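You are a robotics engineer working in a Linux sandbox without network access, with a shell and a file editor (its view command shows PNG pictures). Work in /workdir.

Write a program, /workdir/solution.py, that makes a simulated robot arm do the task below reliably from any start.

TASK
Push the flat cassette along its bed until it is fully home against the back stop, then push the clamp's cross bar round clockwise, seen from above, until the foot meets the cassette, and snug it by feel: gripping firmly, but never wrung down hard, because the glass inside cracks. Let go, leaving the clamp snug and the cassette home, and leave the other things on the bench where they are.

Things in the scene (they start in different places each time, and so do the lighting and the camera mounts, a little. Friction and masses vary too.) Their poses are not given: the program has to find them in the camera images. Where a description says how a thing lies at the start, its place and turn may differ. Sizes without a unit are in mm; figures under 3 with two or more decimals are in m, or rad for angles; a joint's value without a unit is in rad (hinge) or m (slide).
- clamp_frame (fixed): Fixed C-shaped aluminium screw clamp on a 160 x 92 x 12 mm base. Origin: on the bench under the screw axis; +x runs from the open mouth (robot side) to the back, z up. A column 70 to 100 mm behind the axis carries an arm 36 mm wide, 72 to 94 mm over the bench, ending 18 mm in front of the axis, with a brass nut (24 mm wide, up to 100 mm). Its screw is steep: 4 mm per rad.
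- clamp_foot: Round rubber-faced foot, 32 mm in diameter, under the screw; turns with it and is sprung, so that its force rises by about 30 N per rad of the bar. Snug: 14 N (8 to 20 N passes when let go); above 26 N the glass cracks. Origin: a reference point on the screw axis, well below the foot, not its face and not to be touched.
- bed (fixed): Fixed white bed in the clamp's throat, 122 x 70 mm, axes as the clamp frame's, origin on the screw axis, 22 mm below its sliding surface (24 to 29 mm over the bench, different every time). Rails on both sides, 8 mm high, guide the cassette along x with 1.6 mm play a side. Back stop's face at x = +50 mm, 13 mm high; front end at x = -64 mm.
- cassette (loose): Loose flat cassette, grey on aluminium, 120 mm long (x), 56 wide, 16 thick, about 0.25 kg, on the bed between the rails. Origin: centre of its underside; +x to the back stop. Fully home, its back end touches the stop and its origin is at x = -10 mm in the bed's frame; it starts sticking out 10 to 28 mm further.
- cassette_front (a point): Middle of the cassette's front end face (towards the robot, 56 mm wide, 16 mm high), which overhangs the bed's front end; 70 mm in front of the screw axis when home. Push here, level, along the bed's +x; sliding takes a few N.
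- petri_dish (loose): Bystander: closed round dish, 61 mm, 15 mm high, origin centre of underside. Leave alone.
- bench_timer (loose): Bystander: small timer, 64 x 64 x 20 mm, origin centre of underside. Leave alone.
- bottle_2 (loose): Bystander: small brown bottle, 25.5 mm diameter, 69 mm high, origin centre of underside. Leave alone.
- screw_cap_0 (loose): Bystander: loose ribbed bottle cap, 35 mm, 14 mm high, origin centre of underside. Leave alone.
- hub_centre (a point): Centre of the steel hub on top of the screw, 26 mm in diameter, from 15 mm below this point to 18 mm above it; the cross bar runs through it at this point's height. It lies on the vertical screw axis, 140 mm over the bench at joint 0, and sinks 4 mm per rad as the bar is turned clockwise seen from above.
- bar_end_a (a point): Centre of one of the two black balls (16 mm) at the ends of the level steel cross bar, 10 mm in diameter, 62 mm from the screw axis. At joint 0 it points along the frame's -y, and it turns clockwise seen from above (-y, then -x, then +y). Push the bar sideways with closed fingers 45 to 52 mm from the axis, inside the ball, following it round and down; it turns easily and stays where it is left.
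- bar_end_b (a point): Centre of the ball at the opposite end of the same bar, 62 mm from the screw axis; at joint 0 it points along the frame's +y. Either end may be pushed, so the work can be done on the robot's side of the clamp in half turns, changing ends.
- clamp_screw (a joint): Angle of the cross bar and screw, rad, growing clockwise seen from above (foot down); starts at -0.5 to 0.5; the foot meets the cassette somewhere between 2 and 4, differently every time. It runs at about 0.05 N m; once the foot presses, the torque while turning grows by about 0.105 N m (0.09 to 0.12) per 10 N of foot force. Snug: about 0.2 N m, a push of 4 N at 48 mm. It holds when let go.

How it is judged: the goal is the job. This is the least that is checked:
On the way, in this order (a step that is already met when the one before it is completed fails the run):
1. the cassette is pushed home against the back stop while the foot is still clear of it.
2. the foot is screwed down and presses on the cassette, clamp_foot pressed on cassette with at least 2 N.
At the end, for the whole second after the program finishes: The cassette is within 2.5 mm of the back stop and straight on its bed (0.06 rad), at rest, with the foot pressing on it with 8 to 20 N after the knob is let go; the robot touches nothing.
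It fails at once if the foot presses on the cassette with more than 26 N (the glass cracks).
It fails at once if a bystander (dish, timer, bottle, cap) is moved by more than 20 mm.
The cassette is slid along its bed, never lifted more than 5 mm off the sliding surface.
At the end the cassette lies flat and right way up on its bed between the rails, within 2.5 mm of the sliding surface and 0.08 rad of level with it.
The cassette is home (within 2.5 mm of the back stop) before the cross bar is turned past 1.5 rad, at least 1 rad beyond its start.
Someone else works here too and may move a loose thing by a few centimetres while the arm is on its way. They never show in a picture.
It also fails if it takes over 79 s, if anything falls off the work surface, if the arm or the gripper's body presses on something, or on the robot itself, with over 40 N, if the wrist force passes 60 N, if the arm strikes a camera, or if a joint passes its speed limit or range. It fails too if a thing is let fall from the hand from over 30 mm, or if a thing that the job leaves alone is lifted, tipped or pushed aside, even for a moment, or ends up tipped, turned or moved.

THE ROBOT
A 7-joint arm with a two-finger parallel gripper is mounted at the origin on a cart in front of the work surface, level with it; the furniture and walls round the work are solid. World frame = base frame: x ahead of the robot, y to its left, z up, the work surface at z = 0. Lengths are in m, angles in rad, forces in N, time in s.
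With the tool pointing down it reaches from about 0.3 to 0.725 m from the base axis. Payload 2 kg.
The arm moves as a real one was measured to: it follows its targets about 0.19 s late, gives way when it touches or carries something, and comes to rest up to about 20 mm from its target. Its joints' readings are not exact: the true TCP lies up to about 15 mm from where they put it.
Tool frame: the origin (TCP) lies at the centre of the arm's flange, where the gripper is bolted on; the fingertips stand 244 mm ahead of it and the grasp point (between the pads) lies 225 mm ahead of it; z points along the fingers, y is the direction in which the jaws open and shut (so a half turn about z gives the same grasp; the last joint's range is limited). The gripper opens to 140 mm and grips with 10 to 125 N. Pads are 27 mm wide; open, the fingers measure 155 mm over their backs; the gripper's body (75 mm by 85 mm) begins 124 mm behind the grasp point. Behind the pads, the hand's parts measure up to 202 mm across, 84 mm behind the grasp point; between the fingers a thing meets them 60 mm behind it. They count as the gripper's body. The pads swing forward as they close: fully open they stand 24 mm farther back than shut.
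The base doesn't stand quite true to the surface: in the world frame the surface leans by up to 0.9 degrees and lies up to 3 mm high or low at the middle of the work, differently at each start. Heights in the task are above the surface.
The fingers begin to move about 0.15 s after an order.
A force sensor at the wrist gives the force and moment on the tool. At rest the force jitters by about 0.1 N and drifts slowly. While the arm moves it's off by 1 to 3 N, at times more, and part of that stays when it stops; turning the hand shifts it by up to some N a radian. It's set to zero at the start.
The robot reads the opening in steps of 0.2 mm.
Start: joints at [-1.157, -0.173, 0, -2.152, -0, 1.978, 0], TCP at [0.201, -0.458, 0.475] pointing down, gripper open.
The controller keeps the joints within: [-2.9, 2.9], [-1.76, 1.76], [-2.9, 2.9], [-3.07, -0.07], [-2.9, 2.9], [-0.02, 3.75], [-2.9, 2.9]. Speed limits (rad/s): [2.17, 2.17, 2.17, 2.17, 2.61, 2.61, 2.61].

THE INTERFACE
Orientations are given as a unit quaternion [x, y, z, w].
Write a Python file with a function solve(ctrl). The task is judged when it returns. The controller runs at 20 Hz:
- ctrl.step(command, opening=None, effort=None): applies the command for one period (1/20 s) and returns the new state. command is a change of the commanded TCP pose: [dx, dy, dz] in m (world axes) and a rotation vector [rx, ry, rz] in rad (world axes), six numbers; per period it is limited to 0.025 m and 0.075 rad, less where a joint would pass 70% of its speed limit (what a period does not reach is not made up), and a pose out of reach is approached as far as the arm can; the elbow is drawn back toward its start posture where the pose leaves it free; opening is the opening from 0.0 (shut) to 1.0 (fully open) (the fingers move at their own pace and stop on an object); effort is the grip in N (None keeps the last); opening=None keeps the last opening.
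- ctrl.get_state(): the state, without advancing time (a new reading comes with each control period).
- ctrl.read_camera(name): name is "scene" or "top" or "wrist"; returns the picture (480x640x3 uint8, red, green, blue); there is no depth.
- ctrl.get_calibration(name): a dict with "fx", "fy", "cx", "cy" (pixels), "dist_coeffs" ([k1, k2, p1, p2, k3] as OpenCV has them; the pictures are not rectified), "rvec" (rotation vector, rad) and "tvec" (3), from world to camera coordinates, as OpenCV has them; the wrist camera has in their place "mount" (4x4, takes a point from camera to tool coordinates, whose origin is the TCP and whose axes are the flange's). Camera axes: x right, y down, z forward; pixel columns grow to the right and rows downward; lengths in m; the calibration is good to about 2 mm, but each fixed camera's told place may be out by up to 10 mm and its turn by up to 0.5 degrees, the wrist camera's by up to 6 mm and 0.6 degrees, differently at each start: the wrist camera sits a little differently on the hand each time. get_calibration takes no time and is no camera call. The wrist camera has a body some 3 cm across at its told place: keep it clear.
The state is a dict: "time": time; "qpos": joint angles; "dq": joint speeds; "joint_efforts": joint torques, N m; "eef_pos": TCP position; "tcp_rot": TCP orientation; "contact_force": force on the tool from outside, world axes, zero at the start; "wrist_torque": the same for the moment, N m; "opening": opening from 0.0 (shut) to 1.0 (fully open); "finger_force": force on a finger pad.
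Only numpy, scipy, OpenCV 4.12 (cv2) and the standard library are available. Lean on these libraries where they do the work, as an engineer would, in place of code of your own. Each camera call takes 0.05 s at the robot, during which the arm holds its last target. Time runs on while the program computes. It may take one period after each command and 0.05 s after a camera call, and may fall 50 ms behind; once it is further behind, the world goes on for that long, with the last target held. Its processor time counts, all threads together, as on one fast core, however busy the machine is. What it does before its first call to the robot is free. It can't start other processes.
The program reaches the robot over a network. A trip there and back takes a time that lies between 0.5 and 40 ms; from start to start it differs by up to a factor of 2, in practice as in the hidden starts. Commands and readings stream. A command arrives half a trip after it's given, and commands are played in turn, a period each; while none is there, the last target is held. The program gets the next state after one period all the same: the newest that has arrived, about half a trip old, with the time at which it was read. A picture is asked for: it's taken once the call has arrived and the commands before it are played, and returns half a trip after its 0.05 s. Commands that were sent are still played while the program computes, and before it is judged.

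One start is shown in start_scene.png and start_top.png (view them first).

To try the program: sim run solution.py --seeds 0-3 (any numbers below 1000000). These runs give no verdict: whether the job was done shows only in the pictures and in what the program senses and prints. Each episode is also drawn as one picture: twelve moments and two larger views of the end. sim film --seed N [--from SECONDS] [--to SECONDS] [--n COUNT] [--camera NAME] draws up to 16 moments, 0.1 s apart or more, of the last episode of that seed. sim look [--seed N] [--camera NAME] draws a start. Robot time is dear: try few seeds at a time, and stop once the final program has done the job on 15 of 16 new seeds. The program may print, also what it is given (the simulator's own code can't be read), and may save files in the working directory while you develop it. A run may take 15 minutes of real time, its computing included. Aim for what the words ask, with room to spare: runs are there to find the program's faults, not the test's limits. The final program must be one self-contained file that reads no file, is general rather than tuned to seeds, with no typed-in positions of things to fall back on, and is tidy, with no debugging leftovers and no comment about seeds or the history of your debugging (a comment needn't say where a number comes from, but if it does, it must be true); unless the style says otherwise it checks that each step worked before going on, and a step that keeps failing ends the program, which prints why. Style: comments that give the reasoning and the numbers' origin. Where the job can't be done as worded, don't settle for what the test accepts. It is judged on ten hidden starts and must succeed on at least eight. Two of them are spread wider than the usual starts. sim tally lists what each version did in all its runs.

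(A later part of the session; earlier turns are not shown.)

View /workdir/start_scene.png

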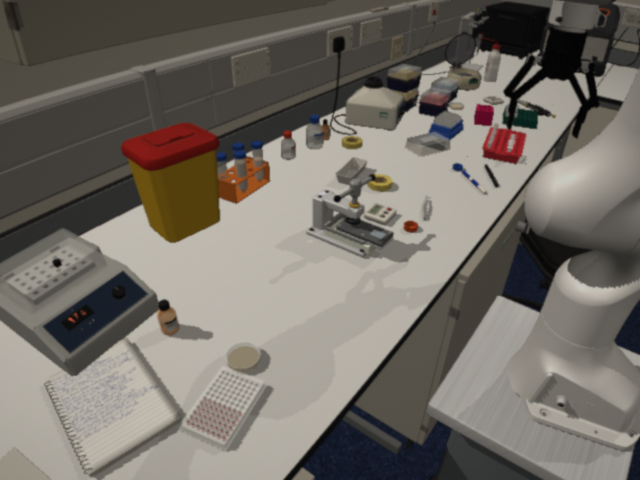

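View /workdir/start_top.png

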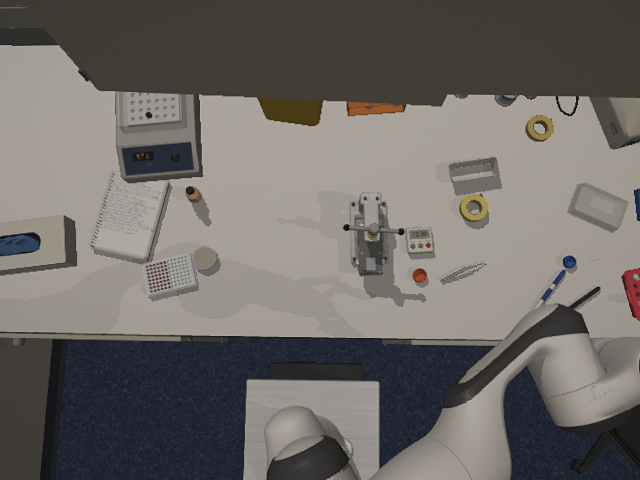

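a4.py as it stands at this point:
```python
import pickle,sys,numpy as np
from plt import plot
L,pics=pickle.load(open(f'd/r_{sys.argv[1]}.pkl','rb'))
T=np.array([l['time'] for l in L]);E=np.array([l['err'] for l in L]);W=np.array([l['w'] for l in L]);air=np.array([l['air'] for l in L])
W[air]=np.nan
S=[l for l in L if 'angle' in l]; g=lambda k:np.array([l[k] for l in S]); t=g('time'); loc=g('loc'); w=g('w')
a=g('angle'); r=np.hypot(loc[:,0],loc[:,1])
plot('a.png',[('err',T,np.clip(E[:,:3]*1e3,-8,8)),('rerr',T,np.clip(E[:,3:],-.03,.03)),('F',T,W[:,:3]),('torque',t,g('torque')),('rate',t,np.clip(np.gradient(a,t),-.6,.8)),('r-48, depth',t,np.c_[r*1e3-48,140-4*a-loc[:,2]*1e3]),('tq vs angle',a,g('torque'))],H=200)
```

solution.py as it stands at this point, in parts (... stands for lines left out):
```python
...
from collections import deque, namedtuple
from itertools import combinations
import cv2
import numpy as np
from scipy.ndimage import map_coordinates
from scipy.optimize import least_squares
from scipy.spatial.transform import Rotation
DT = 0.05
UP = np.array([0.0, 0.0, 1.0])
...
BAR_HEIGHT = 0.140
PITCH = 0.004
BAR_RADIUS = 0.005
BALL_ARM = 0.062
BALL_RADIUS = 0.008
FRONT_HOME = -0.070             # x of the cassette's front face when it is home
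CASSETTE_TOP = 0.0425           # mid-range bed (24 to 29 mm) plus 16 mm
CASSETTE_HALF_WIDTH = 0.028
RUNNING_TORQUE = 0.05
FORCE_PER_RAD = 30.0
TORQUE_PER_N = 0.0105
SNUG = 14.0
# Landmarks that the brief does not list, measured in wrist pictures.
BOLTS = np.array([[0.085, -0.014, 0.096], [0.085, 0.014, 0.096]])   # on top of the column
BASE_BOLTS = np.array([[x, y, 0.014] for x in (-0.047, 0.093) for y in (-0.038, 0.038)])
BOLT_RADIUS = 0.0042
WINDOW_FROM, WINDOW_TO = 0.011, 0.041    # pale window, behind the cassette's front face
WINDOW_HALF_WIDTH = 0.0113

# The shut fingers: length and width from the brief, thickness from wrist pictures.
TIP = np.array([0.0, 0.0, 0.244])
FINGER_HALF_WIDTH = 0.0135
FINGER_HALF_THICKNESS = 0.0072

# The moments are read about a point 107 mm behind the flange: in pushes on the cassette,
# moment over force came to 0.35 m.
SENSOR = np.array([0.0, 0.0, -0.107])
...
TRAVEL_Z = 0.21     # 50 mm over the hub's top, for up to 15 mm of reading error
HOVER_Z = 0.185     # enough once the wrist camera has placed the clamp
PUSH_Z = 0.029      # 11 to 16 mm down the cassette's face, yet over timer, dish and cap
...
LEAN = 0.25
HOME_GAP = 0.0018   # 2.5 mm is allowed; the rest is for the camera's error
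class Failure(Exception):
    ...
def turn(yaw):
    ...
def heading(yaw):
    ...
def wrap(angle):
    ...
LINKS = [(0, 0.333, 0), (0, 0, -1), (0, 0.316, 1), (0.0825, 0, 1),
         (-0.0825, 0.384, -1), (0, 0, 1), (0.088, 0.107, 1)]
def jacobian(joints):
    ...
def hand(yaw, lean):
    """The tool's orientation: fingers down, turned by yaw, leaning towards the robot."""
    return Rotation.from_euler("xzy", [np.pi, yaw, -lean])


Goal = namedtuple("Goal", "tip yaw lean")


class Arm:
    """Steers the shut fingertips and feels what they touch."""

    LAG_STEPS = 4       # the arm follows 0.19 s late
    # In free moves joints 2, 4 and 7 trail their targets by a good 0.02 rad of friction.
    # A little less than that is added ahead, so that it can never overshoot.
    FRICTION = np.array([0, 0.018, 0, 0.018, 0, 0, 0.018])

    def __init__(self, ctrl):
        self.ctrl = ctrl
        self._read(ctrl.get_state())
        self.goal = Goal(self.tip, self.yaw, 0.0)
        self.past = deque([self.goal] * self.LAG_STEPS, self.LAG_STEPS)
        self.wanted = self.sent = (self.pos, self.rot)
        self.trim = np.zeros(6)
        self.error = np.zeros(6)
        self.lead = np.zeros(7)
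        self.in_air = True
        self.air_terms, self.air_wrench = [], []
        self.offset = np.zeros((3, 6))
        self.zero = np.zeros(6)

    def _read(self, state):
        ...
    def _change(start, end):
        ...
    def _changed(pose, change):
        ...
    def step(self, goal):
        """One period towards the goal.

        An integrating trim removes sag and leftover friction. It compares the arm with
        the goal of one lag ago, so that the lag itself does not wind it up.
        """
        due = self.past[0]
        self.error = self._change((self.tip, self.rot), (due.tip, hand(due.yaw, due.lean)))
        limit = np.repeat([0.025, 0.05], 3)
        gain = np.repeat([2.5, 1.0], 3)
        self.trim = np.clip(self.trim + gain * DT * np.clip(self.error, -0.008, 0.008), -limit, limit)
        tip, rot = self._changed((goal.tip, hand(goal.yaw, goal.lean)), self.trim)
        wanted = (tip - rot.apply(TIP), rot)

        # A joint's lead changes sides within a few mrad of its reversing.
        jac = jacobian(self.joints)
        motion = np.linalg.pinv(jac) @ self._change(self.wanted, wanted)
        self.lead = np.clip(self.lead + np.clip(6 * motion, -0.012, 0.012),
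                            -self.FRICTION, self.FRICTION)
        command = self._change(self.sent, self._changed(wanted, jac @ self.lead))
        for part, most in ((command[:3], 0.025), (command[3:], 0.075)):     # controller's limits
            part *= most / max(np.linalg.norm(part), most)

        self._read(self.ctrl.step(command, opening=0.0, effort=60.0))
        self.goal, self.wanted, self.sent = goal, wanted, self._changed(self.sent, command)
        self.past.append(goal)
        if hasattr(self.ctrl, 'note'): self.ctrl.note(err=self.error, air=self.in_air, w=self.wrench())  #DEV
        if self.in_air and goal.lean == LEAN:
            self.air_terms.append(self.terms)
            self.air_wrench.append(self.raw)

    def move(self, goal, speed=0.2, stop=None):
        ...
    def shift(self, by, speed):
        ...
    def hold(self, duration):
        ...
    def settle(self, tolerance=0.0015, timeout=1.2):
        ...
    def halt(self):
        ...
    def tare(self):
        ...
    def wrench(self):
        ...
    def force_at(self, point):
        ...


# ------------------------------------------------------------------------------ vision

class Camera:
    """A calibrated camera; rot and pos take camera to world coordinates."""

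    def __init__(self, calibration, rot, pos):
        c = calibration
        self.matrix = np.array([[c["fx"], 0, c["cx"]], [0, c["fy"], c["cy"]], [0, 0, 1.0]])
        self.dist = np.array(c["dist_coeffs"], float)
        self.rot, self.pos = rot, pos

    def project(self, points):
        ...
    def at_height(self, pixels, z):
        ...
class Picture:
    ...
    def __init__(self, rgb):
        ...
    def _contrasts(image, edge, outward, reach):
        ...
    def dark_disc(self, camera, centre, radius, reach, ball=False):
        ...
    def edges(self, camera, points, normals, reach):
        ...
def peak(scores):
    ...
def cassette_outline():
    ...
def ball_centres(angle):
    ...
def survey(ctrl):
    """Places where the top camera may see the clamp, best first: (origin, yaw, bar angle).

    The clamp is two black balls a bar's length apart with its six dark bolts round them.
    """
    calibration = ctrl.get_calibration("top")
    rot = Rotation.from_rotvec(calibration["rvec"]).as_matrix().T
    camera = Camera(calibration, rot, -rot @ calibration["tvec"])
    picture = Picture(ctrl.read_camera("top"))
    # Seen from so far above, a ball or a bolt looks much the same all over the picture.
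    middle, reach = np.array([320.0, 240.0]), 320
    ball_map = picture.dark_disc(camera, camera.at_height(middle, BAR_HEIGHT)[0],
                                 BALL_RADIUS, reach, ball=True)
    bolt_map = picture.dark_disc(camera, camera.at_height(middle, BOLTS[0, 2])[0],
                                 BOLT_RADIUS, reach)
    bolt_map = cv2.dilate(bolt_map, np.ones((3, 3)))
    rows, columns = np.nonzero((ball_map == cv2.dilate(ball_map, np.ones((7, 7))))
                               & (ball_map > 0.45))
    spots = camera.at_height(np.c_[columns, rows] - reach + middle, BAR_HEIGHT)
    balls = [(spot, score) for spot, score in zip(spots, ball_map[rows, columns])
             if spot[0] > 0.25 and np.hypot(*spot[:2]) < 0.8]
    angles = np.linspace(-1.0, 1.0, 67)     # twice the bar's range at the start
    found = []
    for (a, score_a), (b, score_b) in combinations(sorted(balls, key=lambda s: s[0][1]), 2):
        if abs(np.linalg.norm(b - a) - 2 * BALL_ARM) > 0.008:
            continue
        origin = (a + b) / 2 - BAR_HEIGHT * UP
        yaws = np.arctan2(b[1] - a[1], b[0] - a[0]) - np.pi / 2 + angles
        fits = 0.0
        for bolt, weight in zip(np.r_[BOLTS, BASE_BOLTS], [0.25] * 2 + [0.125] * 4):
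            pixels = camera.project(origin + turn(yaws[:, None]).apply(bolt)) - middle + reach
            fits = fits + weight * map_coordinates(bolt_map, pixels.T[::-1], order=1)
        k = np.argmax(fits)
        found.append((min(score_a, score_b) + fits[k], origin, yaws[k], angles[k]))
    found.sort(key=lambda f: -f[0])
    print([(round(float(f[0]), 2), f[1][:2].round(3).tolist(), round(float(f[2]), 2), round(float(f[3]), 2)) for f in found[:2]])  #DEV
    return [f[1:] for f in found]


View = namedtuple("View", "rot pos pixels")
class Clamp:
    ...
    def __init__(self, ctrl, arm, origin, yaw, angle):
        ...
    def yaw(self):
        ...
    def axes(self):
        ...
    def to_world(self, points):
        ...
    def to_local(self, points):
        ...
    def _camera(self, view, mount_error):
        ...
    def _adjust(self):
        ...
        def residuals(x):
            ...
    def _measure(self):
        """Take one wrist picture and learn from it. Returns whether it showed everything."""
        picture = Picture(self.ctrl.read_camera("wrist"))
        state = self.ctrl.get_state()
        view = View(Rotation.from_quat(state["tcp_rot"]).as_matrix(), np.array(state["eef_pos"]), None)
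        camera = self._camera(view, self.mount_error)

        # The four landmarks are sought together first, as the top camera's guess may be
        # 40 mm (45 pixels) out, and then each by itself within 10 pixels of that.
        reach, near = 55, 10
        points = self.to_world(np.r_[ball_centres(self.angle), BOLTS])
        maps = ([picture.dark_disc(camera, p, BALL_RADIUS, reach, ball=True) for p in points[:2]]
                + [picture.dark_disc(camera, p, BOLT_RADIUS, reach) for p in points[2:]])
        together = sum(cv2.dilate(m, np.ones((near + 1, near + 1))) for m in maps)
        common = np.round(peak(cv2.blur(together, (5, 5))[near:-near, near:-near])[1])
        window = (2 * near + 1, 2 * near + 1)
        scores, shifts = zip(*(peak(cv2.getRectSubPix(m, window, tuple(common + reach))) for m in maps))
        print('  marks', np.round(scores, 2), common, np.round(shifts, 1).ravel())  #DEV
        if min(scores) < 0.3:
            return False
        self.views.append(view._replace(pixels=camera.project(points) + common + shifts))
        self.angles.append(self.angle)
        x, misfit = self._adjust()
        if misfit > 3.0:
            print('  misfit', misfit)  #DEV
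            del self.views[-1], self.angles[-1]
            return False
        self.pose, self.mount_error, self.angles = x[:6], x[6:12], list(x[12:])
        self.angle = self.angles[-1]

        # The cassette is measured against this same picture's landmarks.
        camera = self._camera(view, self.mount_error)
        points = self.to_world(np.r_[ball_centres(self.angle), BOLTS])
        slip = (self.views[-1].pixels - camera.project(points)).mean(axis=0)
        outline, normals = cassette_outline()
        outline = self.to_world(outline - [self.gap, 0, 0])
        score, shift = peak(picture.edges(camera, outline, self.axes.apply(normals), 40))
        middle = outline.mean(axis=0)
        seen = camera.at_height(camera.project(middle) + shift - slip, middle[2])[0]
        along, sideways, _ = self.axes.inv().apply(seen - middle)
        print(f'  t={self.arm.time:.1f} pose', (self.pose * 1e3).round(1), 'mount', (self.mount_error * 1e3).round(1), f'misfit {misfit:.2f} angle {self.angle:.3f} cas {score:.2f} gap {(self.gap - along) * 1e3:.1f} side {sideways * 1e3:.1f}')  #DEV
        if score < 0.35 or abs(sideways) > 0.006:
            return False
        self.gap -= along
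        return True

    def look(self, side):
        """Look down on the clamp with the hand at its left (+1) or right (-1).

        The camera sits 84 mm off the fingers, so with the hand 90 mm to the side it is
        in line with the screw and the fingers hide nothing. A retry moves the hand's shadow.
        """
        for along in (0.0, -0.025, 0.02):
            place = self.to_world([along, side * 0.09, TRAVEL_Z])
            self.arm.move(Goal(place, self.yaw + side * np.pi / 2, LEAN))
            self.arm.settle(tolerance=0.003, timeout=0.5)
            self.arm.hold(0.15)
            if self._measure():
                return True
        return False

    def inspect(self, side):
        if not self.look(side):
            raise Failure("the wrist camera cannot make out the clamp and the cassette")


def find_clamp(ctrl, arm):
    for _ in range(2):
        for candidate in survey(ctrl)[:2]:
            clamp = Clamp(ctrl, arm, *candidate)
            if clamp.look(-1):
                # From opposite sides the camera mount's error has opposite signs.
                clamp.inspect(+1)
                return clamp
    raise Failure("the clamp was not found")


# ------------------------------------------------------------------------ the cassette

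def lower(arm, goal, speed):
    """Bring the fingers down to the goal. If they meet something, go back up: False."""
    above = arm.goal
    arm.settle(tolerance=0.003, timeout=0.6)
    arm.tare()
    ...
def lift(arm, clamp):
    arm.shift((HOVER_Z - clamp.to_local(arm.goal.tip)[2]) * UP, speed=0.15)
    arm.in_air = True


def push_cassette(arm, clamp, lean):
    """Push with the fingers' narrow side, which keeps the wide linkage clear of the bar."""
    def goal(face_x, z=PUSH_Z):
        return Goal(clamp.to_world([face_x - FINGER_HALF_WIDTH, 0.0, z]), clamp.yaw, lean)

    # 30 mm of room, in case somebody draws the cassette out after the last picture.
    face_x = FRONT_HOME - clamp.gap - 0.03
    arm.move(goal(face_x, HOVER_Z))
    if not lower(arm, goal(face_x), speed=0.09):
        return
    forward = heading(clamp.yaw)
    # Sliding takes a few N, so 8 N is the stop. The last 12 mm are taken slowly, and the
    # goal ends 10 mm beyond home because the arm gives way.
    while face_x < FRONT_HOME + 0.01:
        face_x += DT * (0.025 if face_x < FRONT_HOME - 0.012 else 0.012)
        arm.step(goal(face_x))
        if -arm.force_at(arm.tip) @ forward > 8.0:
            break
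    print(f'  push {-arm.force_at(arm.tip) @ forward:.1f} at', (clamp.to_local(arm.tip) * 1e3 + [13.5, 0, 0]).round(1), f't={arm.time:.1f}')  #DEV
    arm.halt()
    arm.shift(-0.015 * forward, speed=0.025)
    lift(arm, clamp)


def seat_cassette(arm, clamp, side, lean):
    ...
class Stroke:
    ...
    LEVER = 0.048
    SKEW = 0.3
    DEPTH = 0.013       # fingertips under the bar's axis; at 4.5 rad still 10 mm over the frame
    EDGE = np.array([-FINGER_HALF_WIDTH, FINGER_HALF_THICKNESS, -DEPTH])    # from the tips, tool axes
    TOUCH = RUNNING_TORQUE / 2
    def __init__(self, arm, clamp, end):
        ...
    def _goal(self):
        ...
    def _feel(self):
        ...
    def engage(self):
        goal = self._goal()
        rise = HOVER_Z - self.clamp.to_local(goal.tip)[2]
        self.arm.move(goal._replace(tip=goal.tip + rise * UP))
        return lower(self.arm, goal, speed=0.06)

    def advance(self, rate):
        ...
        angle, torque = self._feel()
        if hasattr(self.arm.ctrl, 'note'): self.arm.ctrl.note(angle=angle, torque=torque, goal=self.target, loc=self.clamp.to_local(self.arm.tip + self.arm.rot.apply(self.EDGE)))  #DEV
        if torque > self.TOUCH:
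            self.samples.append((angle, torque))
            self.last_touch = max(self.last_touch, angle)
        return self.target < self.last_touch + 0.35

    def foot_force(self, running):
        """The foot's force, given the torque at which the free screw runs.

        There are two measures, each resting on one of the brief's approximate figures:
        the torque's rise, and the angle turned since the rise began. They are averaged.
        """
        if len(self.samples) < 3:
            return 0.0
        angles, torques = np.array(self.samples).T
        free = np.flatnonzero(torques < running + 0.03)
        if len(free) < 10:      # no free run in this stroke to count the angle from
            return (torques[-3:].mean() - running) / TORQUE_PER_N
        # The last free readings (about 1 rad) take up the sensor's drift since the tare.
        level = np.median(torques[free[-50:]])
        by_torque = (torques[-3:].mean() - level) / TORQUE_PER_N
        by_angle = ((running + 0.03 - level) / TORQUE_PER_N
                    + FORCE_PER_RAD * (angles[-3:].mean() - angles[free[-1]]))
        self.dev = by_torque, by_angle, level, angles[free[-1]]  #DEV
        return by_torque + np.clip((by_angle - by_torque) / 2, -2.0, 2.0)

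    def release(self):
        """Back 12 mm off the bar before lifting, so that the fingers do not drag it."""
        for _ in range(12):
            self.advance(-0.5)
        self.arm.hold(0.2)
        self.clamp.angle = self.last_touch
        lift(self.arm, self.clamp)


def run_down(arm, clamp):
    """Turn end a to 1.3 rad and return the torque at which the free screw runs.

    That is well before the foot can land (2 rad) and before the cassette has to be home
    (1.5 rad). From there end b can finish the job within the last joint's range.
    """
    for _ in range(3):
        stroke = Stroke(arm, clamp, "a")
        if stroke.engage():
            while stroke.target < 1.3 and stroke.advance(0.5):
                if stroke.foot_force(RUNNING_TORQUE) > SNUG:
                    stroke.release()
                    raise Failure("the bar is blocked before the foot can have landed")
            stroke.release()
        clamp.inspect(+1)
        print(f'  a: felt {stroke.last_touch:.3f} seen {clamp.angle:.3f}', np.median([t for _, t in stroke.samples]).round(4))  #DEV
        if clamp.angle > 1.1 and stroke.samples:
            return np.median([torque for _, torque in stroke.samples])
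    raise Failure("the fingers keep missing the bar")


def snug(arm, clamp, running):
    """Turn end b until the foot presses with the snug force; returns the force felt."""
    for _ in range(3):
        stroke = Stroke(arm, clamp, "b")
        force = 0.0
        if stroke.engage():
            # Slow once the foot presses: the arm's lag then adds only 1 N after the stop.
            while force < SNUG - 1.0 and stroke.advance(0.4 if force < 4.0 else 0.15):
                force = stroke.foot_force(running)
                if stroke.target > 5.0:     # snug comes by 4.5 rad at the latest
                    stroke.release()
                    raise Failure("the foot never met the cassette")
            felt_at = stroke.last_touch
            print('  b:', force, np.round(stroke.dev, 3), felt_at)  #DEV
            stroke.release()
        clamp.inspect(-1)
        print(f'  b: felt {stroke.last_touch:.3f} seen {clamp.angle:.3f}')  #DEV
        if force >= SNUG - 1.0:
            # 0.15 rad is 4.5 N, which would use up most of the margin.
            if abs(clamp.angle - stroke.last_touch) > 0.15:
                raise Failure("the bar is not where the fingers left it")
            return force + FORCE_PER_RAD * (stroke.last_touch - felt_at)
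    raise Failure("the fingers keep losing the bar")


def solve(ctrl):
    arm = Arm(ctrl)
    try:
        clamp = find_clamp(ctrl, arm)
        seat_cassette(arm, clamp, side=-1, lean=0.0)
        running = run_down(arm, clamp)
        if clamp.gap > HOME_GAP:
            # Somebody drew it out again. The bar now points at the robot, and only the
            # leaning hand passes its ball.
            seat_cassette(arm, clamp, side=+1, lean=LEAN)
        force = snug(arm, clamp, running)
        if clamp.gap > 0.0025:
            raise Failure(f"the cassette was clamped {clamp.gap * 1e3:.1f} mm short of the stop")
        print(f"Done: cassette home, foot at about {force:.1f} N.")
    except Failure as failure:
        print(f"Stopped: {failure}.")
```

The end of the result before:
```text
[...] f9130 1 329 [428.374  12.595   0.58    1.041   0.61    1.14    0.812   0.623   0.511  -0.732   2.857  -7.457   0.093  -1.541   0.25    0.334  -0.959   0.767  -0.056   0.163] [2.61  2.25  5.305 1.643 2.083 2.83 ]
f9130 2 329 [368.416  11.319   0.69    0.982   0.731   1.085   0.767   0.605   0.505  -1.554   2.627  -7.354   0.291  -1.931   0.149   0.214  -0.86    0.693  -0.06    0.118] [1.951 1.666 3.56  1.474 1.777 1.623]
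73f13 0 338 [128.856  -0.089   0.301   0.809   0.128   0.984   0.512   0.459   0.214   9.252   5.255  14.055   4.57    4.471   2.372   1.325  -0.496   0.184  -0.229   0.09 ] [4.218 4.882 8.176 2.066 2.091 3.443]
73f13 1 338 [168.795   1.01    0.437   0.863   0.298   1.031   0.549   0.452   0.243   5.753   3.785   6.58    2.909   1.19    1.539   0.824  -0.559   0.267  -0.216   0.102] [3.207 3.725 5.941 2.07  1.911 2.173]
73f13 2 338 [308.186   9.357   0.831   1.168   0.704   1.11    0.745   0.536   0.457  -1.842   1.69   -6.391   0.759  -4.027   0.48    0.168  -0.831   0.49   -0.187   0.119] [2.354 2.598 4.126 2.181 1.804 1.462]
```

```bash
cd /workdir; python3 - <<'E'
s=open('solution.py').read()
def sub(a,b,new):
    global s
    i=s.index(a); j=s.index(b,i) if b else len(s); s=s[:i]+new+s[j:]
def rep(a,b):
    global s
    assert s.count(a)==1,a; s=s.replace(a,b)
sub('    # In free moves joints 2','    def __init__','''    # In free moves the arm behaves like springs in the joints and at the flange, working
    # against joint friction (N m). Flange spring and friction were fitted to such moves
    # with these joint springs assumed, and the friction cut by 15% so as never to overdo
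    # it. Joints 1, 3 and 5 get none: the controller turns them as it likes for the elbow.
    JOINT_SPRINGS = np.diag([40.0, 30, 50, 25, 35, 25, 10])
    FLANGE_SPRINGS = np.diag([400.0, 400, 400, 13, 13, 13])
    FRICTION = np.array([0, 0.9, 0, 0.95, 0, 0.52, 0.45])

''')
rep("self.lead = np.zeros(7)","self.directions = np.zeros(7)")
sub("        # A joint's lead changes","        for part, most","""        # Aim beyond the goal by as much as the springs need to overcome the friction,
        # which changes sides within a few mrad of a joint's reversing.
        jac = jacobian(self.joints)
        motion = np.linalg.pinv(jac) @ self._change(self.wanted, wanted)
        self.directions = np.clip(self.directions + np.clip(motion / 0.003, -0.7, 0.7), -1, 1)
        stiffness = self.JOINT_SPRINGS + jac.T @ self.FLANGE_SPRINGS @ jac
        lead = jac @ np.linalg.solve(stiffness, self.FRICTION * self.directions)
        command = self._change(self.sent, self._changed(wanted, lead))
""")
rep('''    arm.shift((HOVER_Z - clamp.to_local(arm.goal.tip)[2]) * UP, speed=0.15)
''','''    """Go up, the first 25 mm slowly: fast starts swing the fingers sideways."""
    arm.shift(0.025 * UP, speed=0.035)
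    arm.shift((HOVER_Z - clamp.to_local(arm.goal.tip)[2]) * UP, speed=0.12)
''')
rep("goal ends 10 mm beyond home because","goal may run 20 mm beyond home because")
rep("FRONT_HOME + 0.01:","FRONT_HOME + 0.02:")
rep("speed=0.06)","speed=0.04)")
open('solution.py','w').write(s)
E
cat solution.py wrap.txt > dev.py; sim run dev.py --seeds 12-13 | tee out.txt; python3 a4.py $(grep -m1 ' log ' out.txt | awk '{print $2}')
```

View /workdir/a.png

```text
seed 12: ran (55.01 s, 0.13 s of it while the program computed)
  peaks (forces smoothed over 0.04 s; joint_speed as a share of its limit): {'wrist_N': 9.65, 'joint_speed': 0.46}
  printed:
    [(1.91, [0.515, 0.063], -0.2, -0.52), (1.1, [0.357, -0.639], 0.65, 0.18)]
      marks [0.78 0.81 0.99 0.98] [10. 12.] [ 1.   2.8  2.7 -2.1  2.2 -0.   2.5 -0.4]
      t=3.6 pose [ 519.5   51.3   13.8   -1.    -5.6 -215.7] mount [ 0.   0.   0.   0.2 -2.2 -0.4] misfit 0.33 angle -0.508 cas 0.91 gap 23.9 side -1.2
      marks [0.77 0.76 0.96 0.97] [-6. -2.] [3.2 2.  2.3 1.8 1.6 2.6 1.6 2.5]
      t=7.7 pose [ 522.2   50.9   14.1   -0.7  -15.  -214.1] mount [ 0.5  0.5 -0.   2.1  4.4  1.4] misfit 0.45 angle -0.500 cas 0.88 gap 24.1 side 0.1
      push 8.0 at [-67.8  -0.1  28.7] t=17.5
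      marks [0.77 0.78 0.98 0.98] [-2. -2.] [3.  1.1 3.2 2.1 3.1 1.6 3.  1.8]
      t=22.3 pose [ 522.9   50.7   13.2   -1.5  -16.7 -210.6] mount [ 0.6  0.4  0.3  1.8  4.2 -2.7] misfit 0.65 angle -0.502 cas 0.84 gap -1.3 side -1.5
      marks [0.78 0.76 0.97 0.97] [-0.  0.] [-0.1 -3.8  1.4  4.5 -0.1  0.6 -0.2  0.5]
      t=38.1 pose [ 522.8   50.7   13.6   -2.7  -17.6 -210. ] mount [ 0.4  0.8  0.1  1.5  5.4 -2.5] misfit 0.72 angle 1.270 cas 0.82 gap -1.5 side -1.3
      a: felt 1.324 seen 1.270 0.0504
      b: 13.078134777468511 [12.796 13.361  0.048  2.791] 3.1398602978133816
      marks [0.76 0.8  0.98 0.97] [ 1. -2.] [-3.6  1.9  3.2  1.6 -0.4  1.5 -0.5  1.8]
      t=53.5 pose [ 523.2   50.7   12.9   -2.2  -18.3 -208.8] mount [ 0.2  0.8  0.6  0.8  5.4 -3.6] misfit 0.85 angle 3.110 cas 0.85 gap -1.1 side -1.4
      b: felt 3.159 seen 3.110
    Done: cassette home, foot at about 13.6 N.
    log 659ae
seed 13: ran (55.68 s, 0.16 s of it while the program computed)
  peaks (forces smoothed over 0.04 s; joint_speed as a share of its limit): {'wrist_N': 10.05, 'joint_speed': 0.48}
  printed:
    [(1.75, [0.582, 0.136], -0.15, -0.21), (1.03, [0.363, -0.571], -0.28, -0.42)]
      marks [0.78 0.76 0.97 0.95] [ 6. 14.] [ 1.8  1.9  3.4 -2.2  2.8 -1.1  3.5 -1.5]
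      t=4.2 pose [ 584.2  124.1   12.9    0.3   -2.3 -157.9] mount [ 0.   0.   0.  -0.2 -0.9 -0.2] misfit 0.13 angle -0.213 cas 0.84 gap 26.6 side 0.5
      marks [0.72 0.67 0.94 0.96] [ 8. -2.] [ 2.7  3.5  1.1  3.4  0.1  2.5 -0.3  2.5]
      t=8.3 pose [ 580.5  125.2   12.     0.3   -3.5 -161.4] mount [-1.   3.9 -0.  -1.9 -1.3 -0.4] misfit 0.24 angle -0.212 cas 0.83 gap 27.5 side 0.5
      push 8.1 at [-69.2  -0.1  28.8] t=18.3
      marks [0.71 0.72 0.96 0.96] [-2. -2.] [2.9 1.3 3.  1.8 2.8 1.4 2.9 1.4]
      t=23.3 pose [ 581.   125.2   11.5    0.3   -4.1 -158.5] mount [-1.2  3.8  0.3 -3.1 -1.7 -3. ] misfit 0.49 angle -0.212 cas 0.85 gap -0.7 side -0.7
      marks [0.72 0.66 0.94 0.95] [-0.  0.] [-0.1 -3.7  1.4  4.5  0.3  0.5  0.1  0.4]
      t=38.7 pose [ 580.8  125.2   11.6   -1.1   -4.  -158.7] mount [-1.5  3.9  0.3 -3.7 -1.5 -2.4] misfit 0.52 angle 1.276 cas 0.72 gap -0.4 side -0.4
      a: felt 1.330 seen 1.276 0.0478
      b: 13.21069106453443 [13.744 12.678  0.047  2.845] 3.1776422264480213
      marks [0.71 0.71 0.97 0.96] [ 1. -2.] [-3.4  1.6  3.7  1.3 -0.   1.6  0.1  1.8]
      t=54.1 pose [ 581.5  125.3   10.3    0.4   -5.7 -157.5] mount [-1.5  3.9  1.3 -4.2 -1.8 -4.7] misfit 0.85 angle 3.143 cas 0.85 gap -0.4 side -1.0
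      b: felt 3.196 seen 3.143
    Done: cassette home, foot at about 13.8 N.
    log bcb57
seed 12 drawn, picture: /workdir/pics/film_46_12.png
seed 13 drawn, picture: /workdir/pics/film_46_13.png
2 run
```

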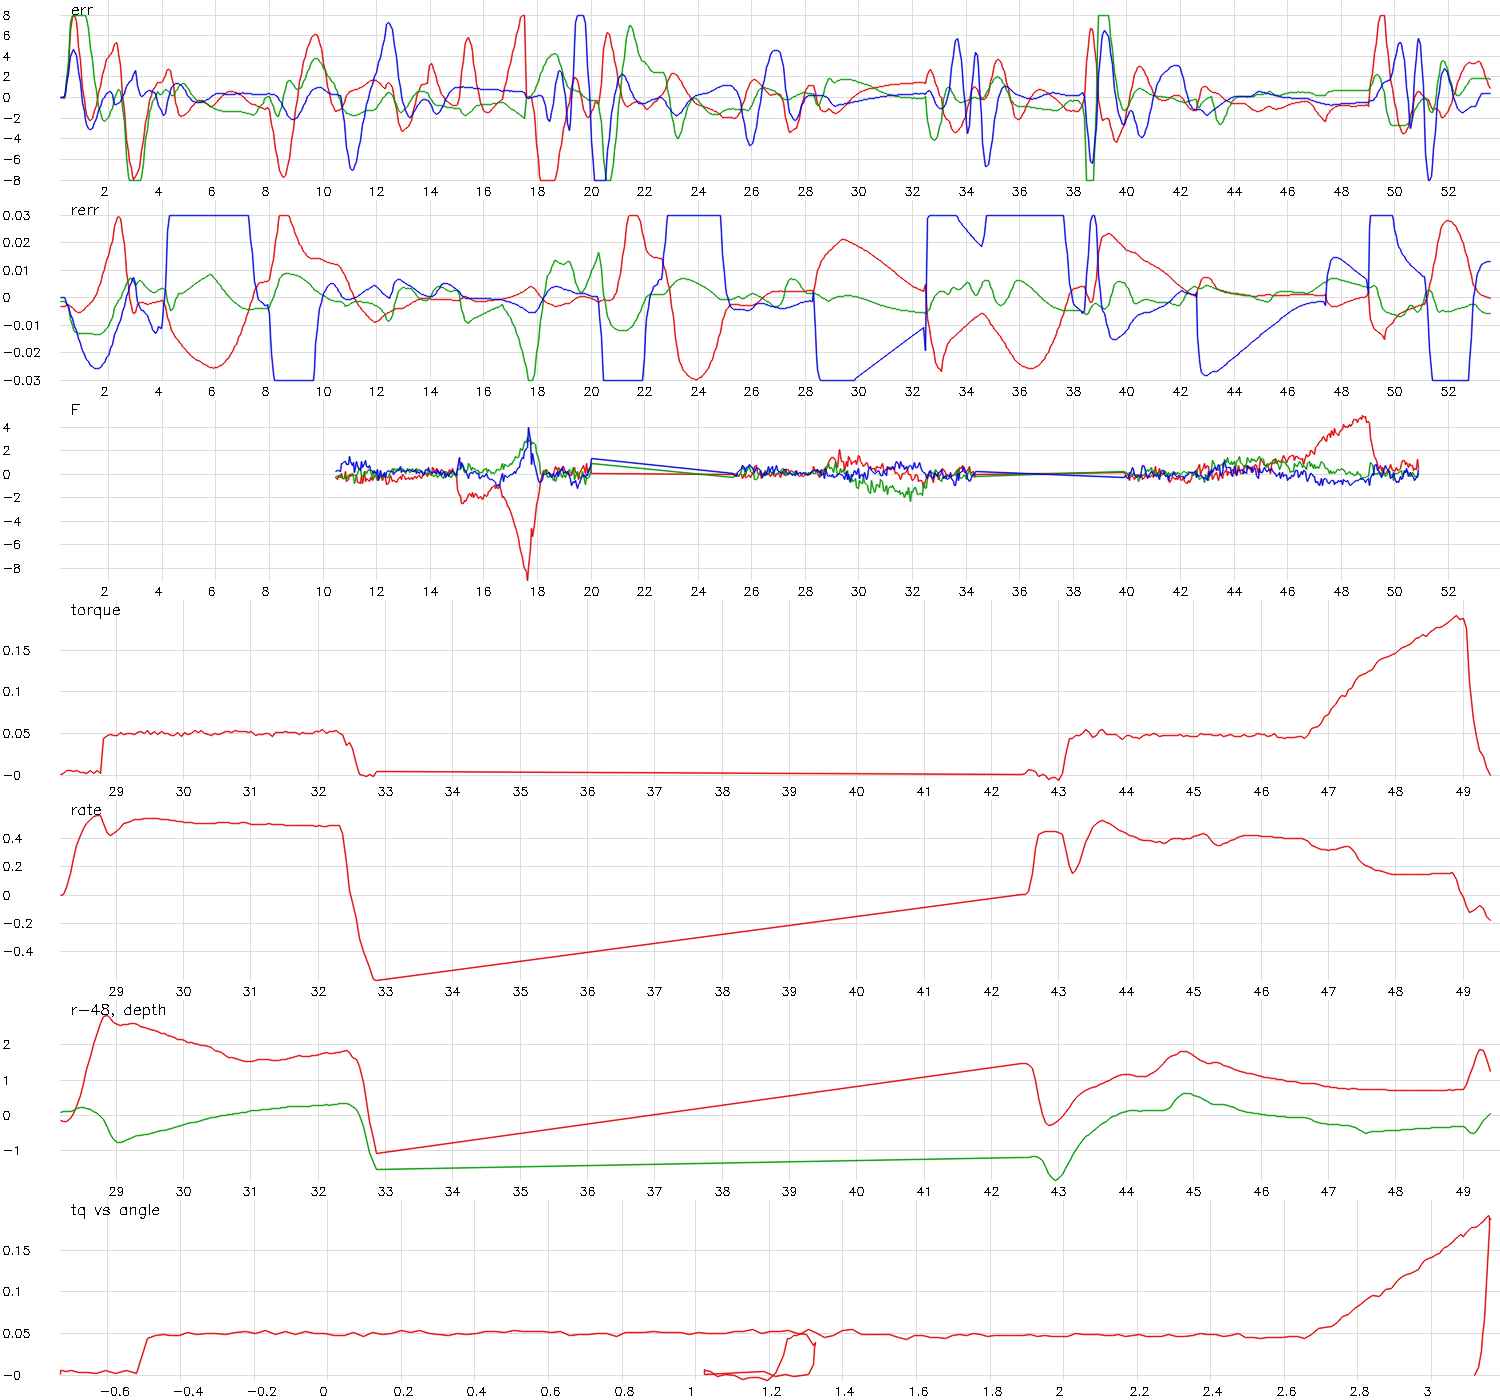

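```bash
cd /workdir; cat > touch.txt <<'E'

def solve(ctrl):
    arm=Arm(ctrl); clamp=find_clamp(ctrl,arm)
    for x,z0,z,lean in((0,.175,.158,LEAN),(-.135,.02,0,0.)):
        g=lambda z:Goal(clamp.to_world([x,0,z]),clamp.yaw,lean)
        arm.move(g(.19)); arm.move(g(z0),.12); arm.settle(); arm.tare(); arm.in_air=False
        for k in range(100):
            z0-=.0005; arm.step(g(z0))
            if arm.wrench()[2]>2.5: break
        print('TOUCH',z,(clamp.to_local(arm.tip)*1e3).round(1)); arm.halt(); arm.shift(.02*UP,.06)
E
cat solution.py touch.txt > dev2.py; sim run dev2.py --seeds 12-15 | grep -e TOUCH -e pose -e seed
```

```text
seed 12: ran (23.39 s)
      t=3.6 pose [ 519.5   51.2   13.8   -1.    -5.5 -215.7] mount [-0.   0.  -0.   0.2 -2.1 -0.4] misfit 0.32 angle -0.508 cas 0.91 gap 23.9 side -1.2
      t=7.6 pose [ 522.2   50.9   14.1   -0.6  -15.  -214. ] mount [ 0.6  0.5 -0.   2.3  4.4  1.4] misfit 0.45 angle -0.500 cas 0.88 gap 24.1 side 0.1
    TOUCH 0.158 [ -0.    0.3 154.7]
    TOUCH 0 [-134.8    0.    -6.5]
seed 13: ran (24.26 s)
      t=4.2 pose [ 5.842e+02  1.241e+02  1.290e+01  4.000e-01 -2.300e+00 -1.580e+02] mount [-0.  -0.   0.  -0.2 -0.9 -0.2] misfit 0.14 angle -0.213 cas 0.84 gap 26.6 side 0.5
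      t=8.2 pose [ 5.805e+02  1.252e+02  1.210e+01  3.000e-01 -3.500e+00 -1.612e+02] mount [-0.9  3.9 -0.  -1.9 -1.2 -0.4] misfit 0.26 angle -0.212 cas 0.82 gap 27.5 side 0.5
    TOUCH 0.158 [0.000e+00 1.000e-01 1.553e+02]
    TOUCH 0 [-135.1   -0.    -4.1]
seed 14: ran (22.87 s)
      t=3.3 pose [ 553.4 -145.2    9.3   -0.9   -2.9  191.8] mount [-0.  -0.   0.   0.5 -1.1 -0.2] misfit 0.25 angle 0.235 cas 0.83 gap 14.6 side -2.1
      t=7.2 pose [ 554.  -142.6   10.5   -1.1  -10.2  192. ] mount [-2.5  1.2  0.   0.5  5.4  1.2] misfit 0.56 angle 0.241 cas 0.80 gap 14.6 side -2.0
    TOUCH 0.158 [ -0.2  -0.5 155.7]
    TOUCH 0 [-1.352e+02 -1.000e-01 -2.400e+00]
seed 15: ran (23.96 s)
      t=3.7 pose [ 515.2   53.2    8.2   -0.9   -2.4 -291.9] mount [ 0.  -0.   0.   0.2 -1.  -0.1] misfit 0.09 angle 0.283 cas 0.93 gap 20.6 side -0.0
      t=7.7 pose [ 522.1   54.2    9.8   -1.    -7.4 -287.2] mount [-1.6 -4.2  0.   4.5  4.3  1.2] misfit 0.31 angle 0.287 cas 0.75 gap 20.7 side 1.9
    TOUCH 0.158 [ -0.    0.2 153.2]
    TOUCH 0 [-1.348e+02  1.000e-01 -4.700e+00]
seed 12 drawn, picture: /workdir/pics/film_50_12.png
seed 13 drawn, picture: /workdir/pics/film_50_13.png
seed 14 drawn, picture: /workdir/pics/film_50_14.png
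seed 15 drawn, picture: /workdir/pics/film_50_15.png
```

```bash
cd /workdir; python3 - <<'E'
s=open('solution.py').read()
def sub(a,b,new):
    global s
    i=s.index(a); j=s.index(b,i) if b else len(s); s=s[:i]+new+s[j:]
def rep(a,b):
    global s
    assert s.count(a)==1,a; s=s.replace(a,b)
rep('''# The shut fingers:''','''# Fitted to wrist pictures, the bench comes out 2.4 to 6.5 mm higher than the fingers
# find it by touch. The mean of that is taken off.
HEIGHT_BIAS = 0.0045

# The shut fingers:''')
rep('''        view = View(Rotation.from_quat(state["tcp_rot"]).as_matrix(), np.array(state["eef_pos"]), None)
''','''        view = View(Rotation.from_quat(state["tcp_rot"]).as_matrix(),
                    state["eef_pos"] - HEIGHT_BIAS * UP, pixels=None)
''')
rep('''    return [f[1:] for f in found]''','''    # In sample pictures the clamp scored over 1.6 out of 2, and clutter up to 1.2.
    return [f[1:] for f in found if f[0] > 1.25]''')
sub('def find_clamp','# ------------------------------------------------------------------------ the cassette','''def find_clamp(ctrl, arm):
    for candidate in survey(ctrl)[:2]:
        clamp = Clamp(ctrl, arm, *candidate)
        if clamp.look(-1):
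            # From opposite sides the camera mount's error has opposite signs.
            clamp.inspect(+1)
            return clamp
    raise Failure("the clamp was not found")


''')
rep('''        for along in (0.0, -0.025, 0.02):
            place = self.to_world([along, side * 0.09, TRAVEL_Z])''','''        for along, aside in ((0.0, 0.09), (-0.025, 0.105), (0.015, 0.075)):
            place = self.to_world([along, side * aside, TRAVEL_Z])''')
rep('''in line with the screw and the fingers hide nothing. A retry moves the hand's shadow.''','''in line with the screw and the fingers hide nothing. A retry shifts the view and
        the hand's shadow.''')
sub('    def foot_force','    def release','''    def foot_forces(self, running):
        """Two measures of the foot's force, given the torque at which the free screw runs.

        Each rests on one of the brief's approximate figures: the first on the torque's
        rise, the second on the angle turned since the rise began.
        """
        if len(self.samples) < 3:
            return 0.0, 0.0
        angles, torques = np.array(self.samples).T
        landed = running + 0.03     # some ten times the noise seen on the running torque
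        free = np.flatnonzero(torques < landed)
        # The last free readings (about 1 rad) take up the sensor's drift since the tare.
        level = np.median(torques[free[-50:]]) if len(free) >= 10 else running
        by_torque = (torques[-3:].mean() - level) / TORQUE_PER_N
        if len(free) < 10 or torques[-1] < landed:      # no landing to count the angle from
            return by_torque, by_torque
        turned = angles[-3:].mean() - angles[free[-1]]
        return by_torque, (landed - level) / TORQUE_PER_N + FORCE_PER_RAD * turned

''')
rep("stroke.foot_force(RUNNING_TORQUE) > SNUG","stroke.foot_forces(RUNNING_TORQUE)[0] > SNUG")
sub('def snug(','def solve','''def snug(arm, clamp, running):
    """Turn end b until the foot presses with the snug force; returns the force felt."""
    stop_at = SNUG - 0.7        # at the slow rate, the arm's lag adds the rest
    for _ in range(3):
        stroke = Stroke(arm, clamp, "b")
        force = 0.0
        if stroke.engage():
            while force < stop_at and stroke.advance(0.4 if force < 4.0 else 0.15):
                by_torque, by_angle = stroke.foot_forces(running)
                # Their mean, but the angle may never outvote the torque by over 2 N.
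                force = by_torque + np.clip((by_angle - by_torque) / 2, -2.0, 2.0)
                if stroke.target > 5.0:     # snug comes by 4.5 rad at the latest
                    stroke.release()
                    raise Failure("the foot never met the cassette")
            print('  b:', np.round([force, by_torque, by_angle, stroke.last_touch], 2))  #DEV
            stroke.release()
        clamp.inspect(-1)
        print(f'  b: felt {stroke.last_touch:.3f} seen {clamp.angle:.3f}')  #DEV
        if force >= stop_at:
            if abs(by_angle - by_torque) > 7.0:
                raise Failure("the torque did not rise as the sprung foot would make it")
            # 0.15 rad is 4.5 N, which would use up most of the margin.
            if abs(clamp.angle - stroke.last_touch) > 0.15:
                raise Failure("the bar is not where the fingers left it")
            return force
    raise Failure("the fingers keep losing the bar")


''')
rep('foot at about {force:.1f} N','foot snug at about {force:.0f} N')
open('solution.py','w').write(s)
# forced recovery: first push skipped, and the bar "lost" once while already loaded
t=s.replace("        seat_cassette(arm, clamp, side=-1, lean=0.0)\n","")
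t=t.replace("                if stroke.target > 5.0:","                if _ == 0 and force > 7: break\n                if stroke.target > 5.0:")
open('dev2.py','w').write(t+open('wrap.txt').read())
E
sim run dev2.py --seeds 25 | grep -v marks; cat solution.py wrap.txt > dev.py; sim run dev.py --seeds 2-7 | tee out.txt | grep -v -e marks -e drawn | sed 's/pose.*misfit/misfit/'
```

```text
seed 25: ran (63.13 s, 0.11 s of it while the program computed)
  peaks (forces smoothed over 0.04 s; joint_speed as a share of its limit): {'wrist_N': 10.78, 'joint_speed': 0.47}
  printed:
    [(1.65, [0.476, -0.185], -0.09, 0.24), (0.91, [0.437, 0.597], 1.57, 0.52)]
      t=2.7 pose [ 481.1 -195.9    1.4    0.2    6.2  -96.7] mount [ 0.  -0.  -0.   0.1  2.4  0.6] misfit 0.31 angle 0.258 cas 0.88 gap 14.2 side -2.0
      t=6.8 pose [ 486.1 -193.5    4.1   -1.2    3.4  -98.4] mount [-2.9 -3.3  0.   0.3  7.6  1.9] misfit 0.43 angle 0.262 cas 0.89 gap 13.8 side -2.0
      t=21.2 pose [ 486.2 -193.5    4.5   -1.7    1.6 -100.3] mount [-3.3 -2.8  0.1 -0.8  9.4  2.3] misfit 0.81 angle 1.286 cas 0.87 gap 14.1 side -2.1
      a: felt 1.313 seen 1.286 0.0479
      push 8.3 at [-66.2   0.1  27.5] t=31.1
      t=36.2 pose [ 485.9 -193.3    5.1   -0.3    1.9 -101.6] mount [-3.4 -2.7 -0.2 -1.2  9.6  2.1] misfit 0.87 angle 1.284 cas 0.80 gap 0.2 side -1.3
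      b: [7.07 6.83 7.31 2.45]
      t=49.5 pose [ 486.5 -194.1    4.3   -5.3    1.7  -99. ] mount [-3.1 -2.2  0.3  0.  10.5  1.3] misfit 1.10 angle 2.516 cas 0.89 gap -0.5 side -0.8
      b: felt 2.479 seen 2.516
      b: [13.49 13.49 13.49  2.7 ]
      t=61.7 pose [ 486.6 -194.4    3.9   -7.1    2.3  -97.8] mount [-3.  -1.8  0.7  0.2 11.3  1.2] misfit 1.10 angle 2.748 cas 0.88 gap -0.5 side -0.3
      b: felt 2.728 seen 2.748
    Done: cassette home, foot snug at about 13 N.
    log d9092
seed 25 drawn, picture: /workdir/pics/film_51_25.png
1 run
seed 2: ran (55.01 s, 0.15 s of it while the program computed)
  peaks (forces smoothed over 0.04 s; joint_speed as a share of its limit): {'wrist_N': 10.15, 'joint_speed': 0.46}
  printed:
    [(1.86, [0.541, -0.014], -0.24, 0.06), (1.06, [0.36, -0.573], -0.26, -0.39)]
      t=3.5 misfit 0.17 angle 0.064 cas 0.87 gap 25.8 side -0.2
      t=7.5 misfit 0.24 angle 0.069 cas 0.88 gap 26.2 side 0.4
      push 8.0 at [-69.5  -0.1  28.9] t=17.5
      t=22.5 misfit 0.65 angle 0.068 cas 0.84 gap -0.8 side -0.1
      t=37.0 misfit 0.65 angle 1.277 cas 0.74 gap -0.2 side -0.0
      a: felt 1.321 seen 1.277 0.0474
      b: [13.48 12.63 14.32  3.8 ]
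      t=53.5 misfit 0.78 angle 3.772 cas 0.83 gap -0.8 side -0.0
      b: felt 3.815 seen 3.772
    Done: cassette home, foot snug at about 13 N.
    log 77d09
seed 3: ran (55.39 s, 0.14 s of it while the program computed)
  peaks (forces smoothed over 0.04 s; joint_speed as a share of its limit): {'wrist_N': 10.11, 'joint_speed': 0.47}
  printed:
    [(1.85, [0.57, 0.011], 0.04, -0.12), (1.09, [0.557, 0.013], 0.22, 0.27)]
      t=3.8 misfit 0.32 angle -0.114 cas 0.84 gap 24.3 side -0.9
      t=7.8 misfit 0.58 angle -0.109 cas 0.60 gap 23.5 side 0.6
      push 8.1 at [-68.2   0.2  29. ] t=17.8
      t=22.8 misfit 0.63 angle -0.109 cas 0.58 gap -1.5 side -0.3
      t=38.0 misfit 0.62 angle 1.279 cas 0.58 gap -1.2 side 0.2
      a: felt 1.316 seen 1.279 0.0469
      b: [13.43 12.29 14.58  3.4 ]
      t=53.9 misfit 0.88 angle 3.400 cas 0.56 gap -1.3 side -0.3
      b: felt 3.424 seen 3.400
    Done: cassette home, foot snug at about 13 N.
    log b7dcb
seed 4: ran (52.83 s, 0.13 s of it while the program computed)
  peaks (forces smoothed over 0.04 s; joint_speed as a share of its limit): {'wrist_N': 10.28, 'joint_speed': 0.47}
  printed:
    [(1.83, [0.553, 0.046], -0.28, 0.39), (1.03, [0.351, -0.635], 0.59, 0.12)]
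      t=3.7 misfit 0.29 angle 0.395 cas 0.78 gap 24.7 side -1.3
      t=7.8 misfit 0.25 angle 0.401 cas 0.89 gap 24.4 side 0.0
      push 8.1 at [-71.5   0.2  28.6] t=17.6
      t=22.5 misfit 0.58 angle 0.399 cas 0.81 gap -0.3 side -0.4
      t=36.0 misfit 0.57 angle 1.254 cas 0.76 gap -0.2 side 0.6
      a: felt 1.312 seen 1.254 0.0456
      b: [13.54 12.79 14.28  2.98]
      t=51.4 misfit 0.83 angle 2.976 cas 0.78 gap -0.4 side -0.3
      b: felt 3.000 seen 2.976
    Done: cassette home, foot snug at about 14 N.
    log 4cfc4
seed 5: ran (54.33 s, 0.07 s of it while the program computed)
  peaks (forces smoothed over 0.04 s; joint_speed as a share of its limit): {'wrist_N': 10.46, 'joint_speed': 0.47}
  printed:
    [(1.86, [0.544, 0.136], -0.14, 0.15), (1.17, [0.555, 0.255], 0.36, 0.24)]
      t=4.0 misfit 0.25 angle 0.160 cas 0.95 gap 26.0 side 0.5
      t=8.0 misfit 0.31 angle 0.160 cas 0.80 gap 25.9 side 1.5
      push 8.3 at [-70.4   0.1  28.7] t=17.8
      t=22.6 misfit 0.75 angle 0.161 cas 0.94 gap -0.9 side -0.1
      t=36.8 misfit 0.78 angle 1.260 cas 0.80 gap -0.5 side 0.8
      a: felt 1.301 seen 1.260 0.0472
      b: [13.35 13.1  13.6   3.45]
      t=52.9 misfit 1.04 angle 3.434 cas 0.94 gap -0.4 side -0.9
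      b: felt 3.473 seen 3.434
    Done: cassette home, foot snug at about 13 N.
    log 25089
seed 6: ran (55.31 s, 0.11 s of it while the program computed)
  peaks (forces smoothed over 0.04 s; joint_speed as a share of its limit): {'wrist_N': 10.53, 'joint_speed': 0.47}
  printed:
    [(1.7, [0.538, -0.028], -0.09, -0.48), (1.03, [0.356, -0.581], -0.27, -0.42)]
      t=3.5 misfit 0.29 angle -0.458 cas 0.76 gap 21.2 side -1.3
      t=7.5 misfit 0.40 angle -0.453 cas 0.79 gap 21.4 side -0.3
      push 8.2 at [-67.6  -0.2  28.8] t=17.6
      t=22.7 misfit 0.80 angle -0.453 cas 0.80 gap -0.8 side -0.7
      t=38.4 misfit 0.83 angle 1.286 cas 0.72 gap -0.3 side -0.1
      a: felt 1.328 seen 1.286 0.0478
      b: [13.37 12.76 13.98  3.11]
      t=53.9 misfit 1.18 angle 3.112 cas 0.79 gap -0.4 side -0.5
      b: felt 3.124 seen 3.112
    Done: cassette home, foot snug at about 13 N.
    log e2831
seed 7: ran (56.38 s, 0.11 s of it while the program computed)
  peaks (forces smoothed over 0.04 s; joint_speed as a share of its limit): {'wrist_N': 10.52, 'joint_speed': 0.48}
  printed:
    [(1.85, [0.496, 0.178], -0.14, -0.18), (1.2, [0.358, -0.569], -0.27, -0.42)]
      t=4.2 misfit 0.31 angle -0.194 cas 0.77 gap 12.0 side 0.6
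      t=8.2 misfit 0.46 angle -0.193 cas 0.84 gap 11.9 side 1.9
      push 8.4 at [-70.4  -0.   28.4] t=17.4
      t=22.5 misfit 0.44 angle -0.192 cas 0.73 gap -0.6 side -0.1
      t=37.9 misfit 0.46 angle 1.254 cas 0.82 gap -0.8 side 0.6
      a: felt 1.307 seen 1.254 0.0475
      b: [13.43 13.26 13.61  4.01]
      t=54.9 misfit 0.86 angle 3.966 cas 0.74 gap -0.5 side -0.7
      b: felt 4.043 seen 3.966
    Done: cassette home, foot snug at about 13 N.
    log 79946
6 run
```

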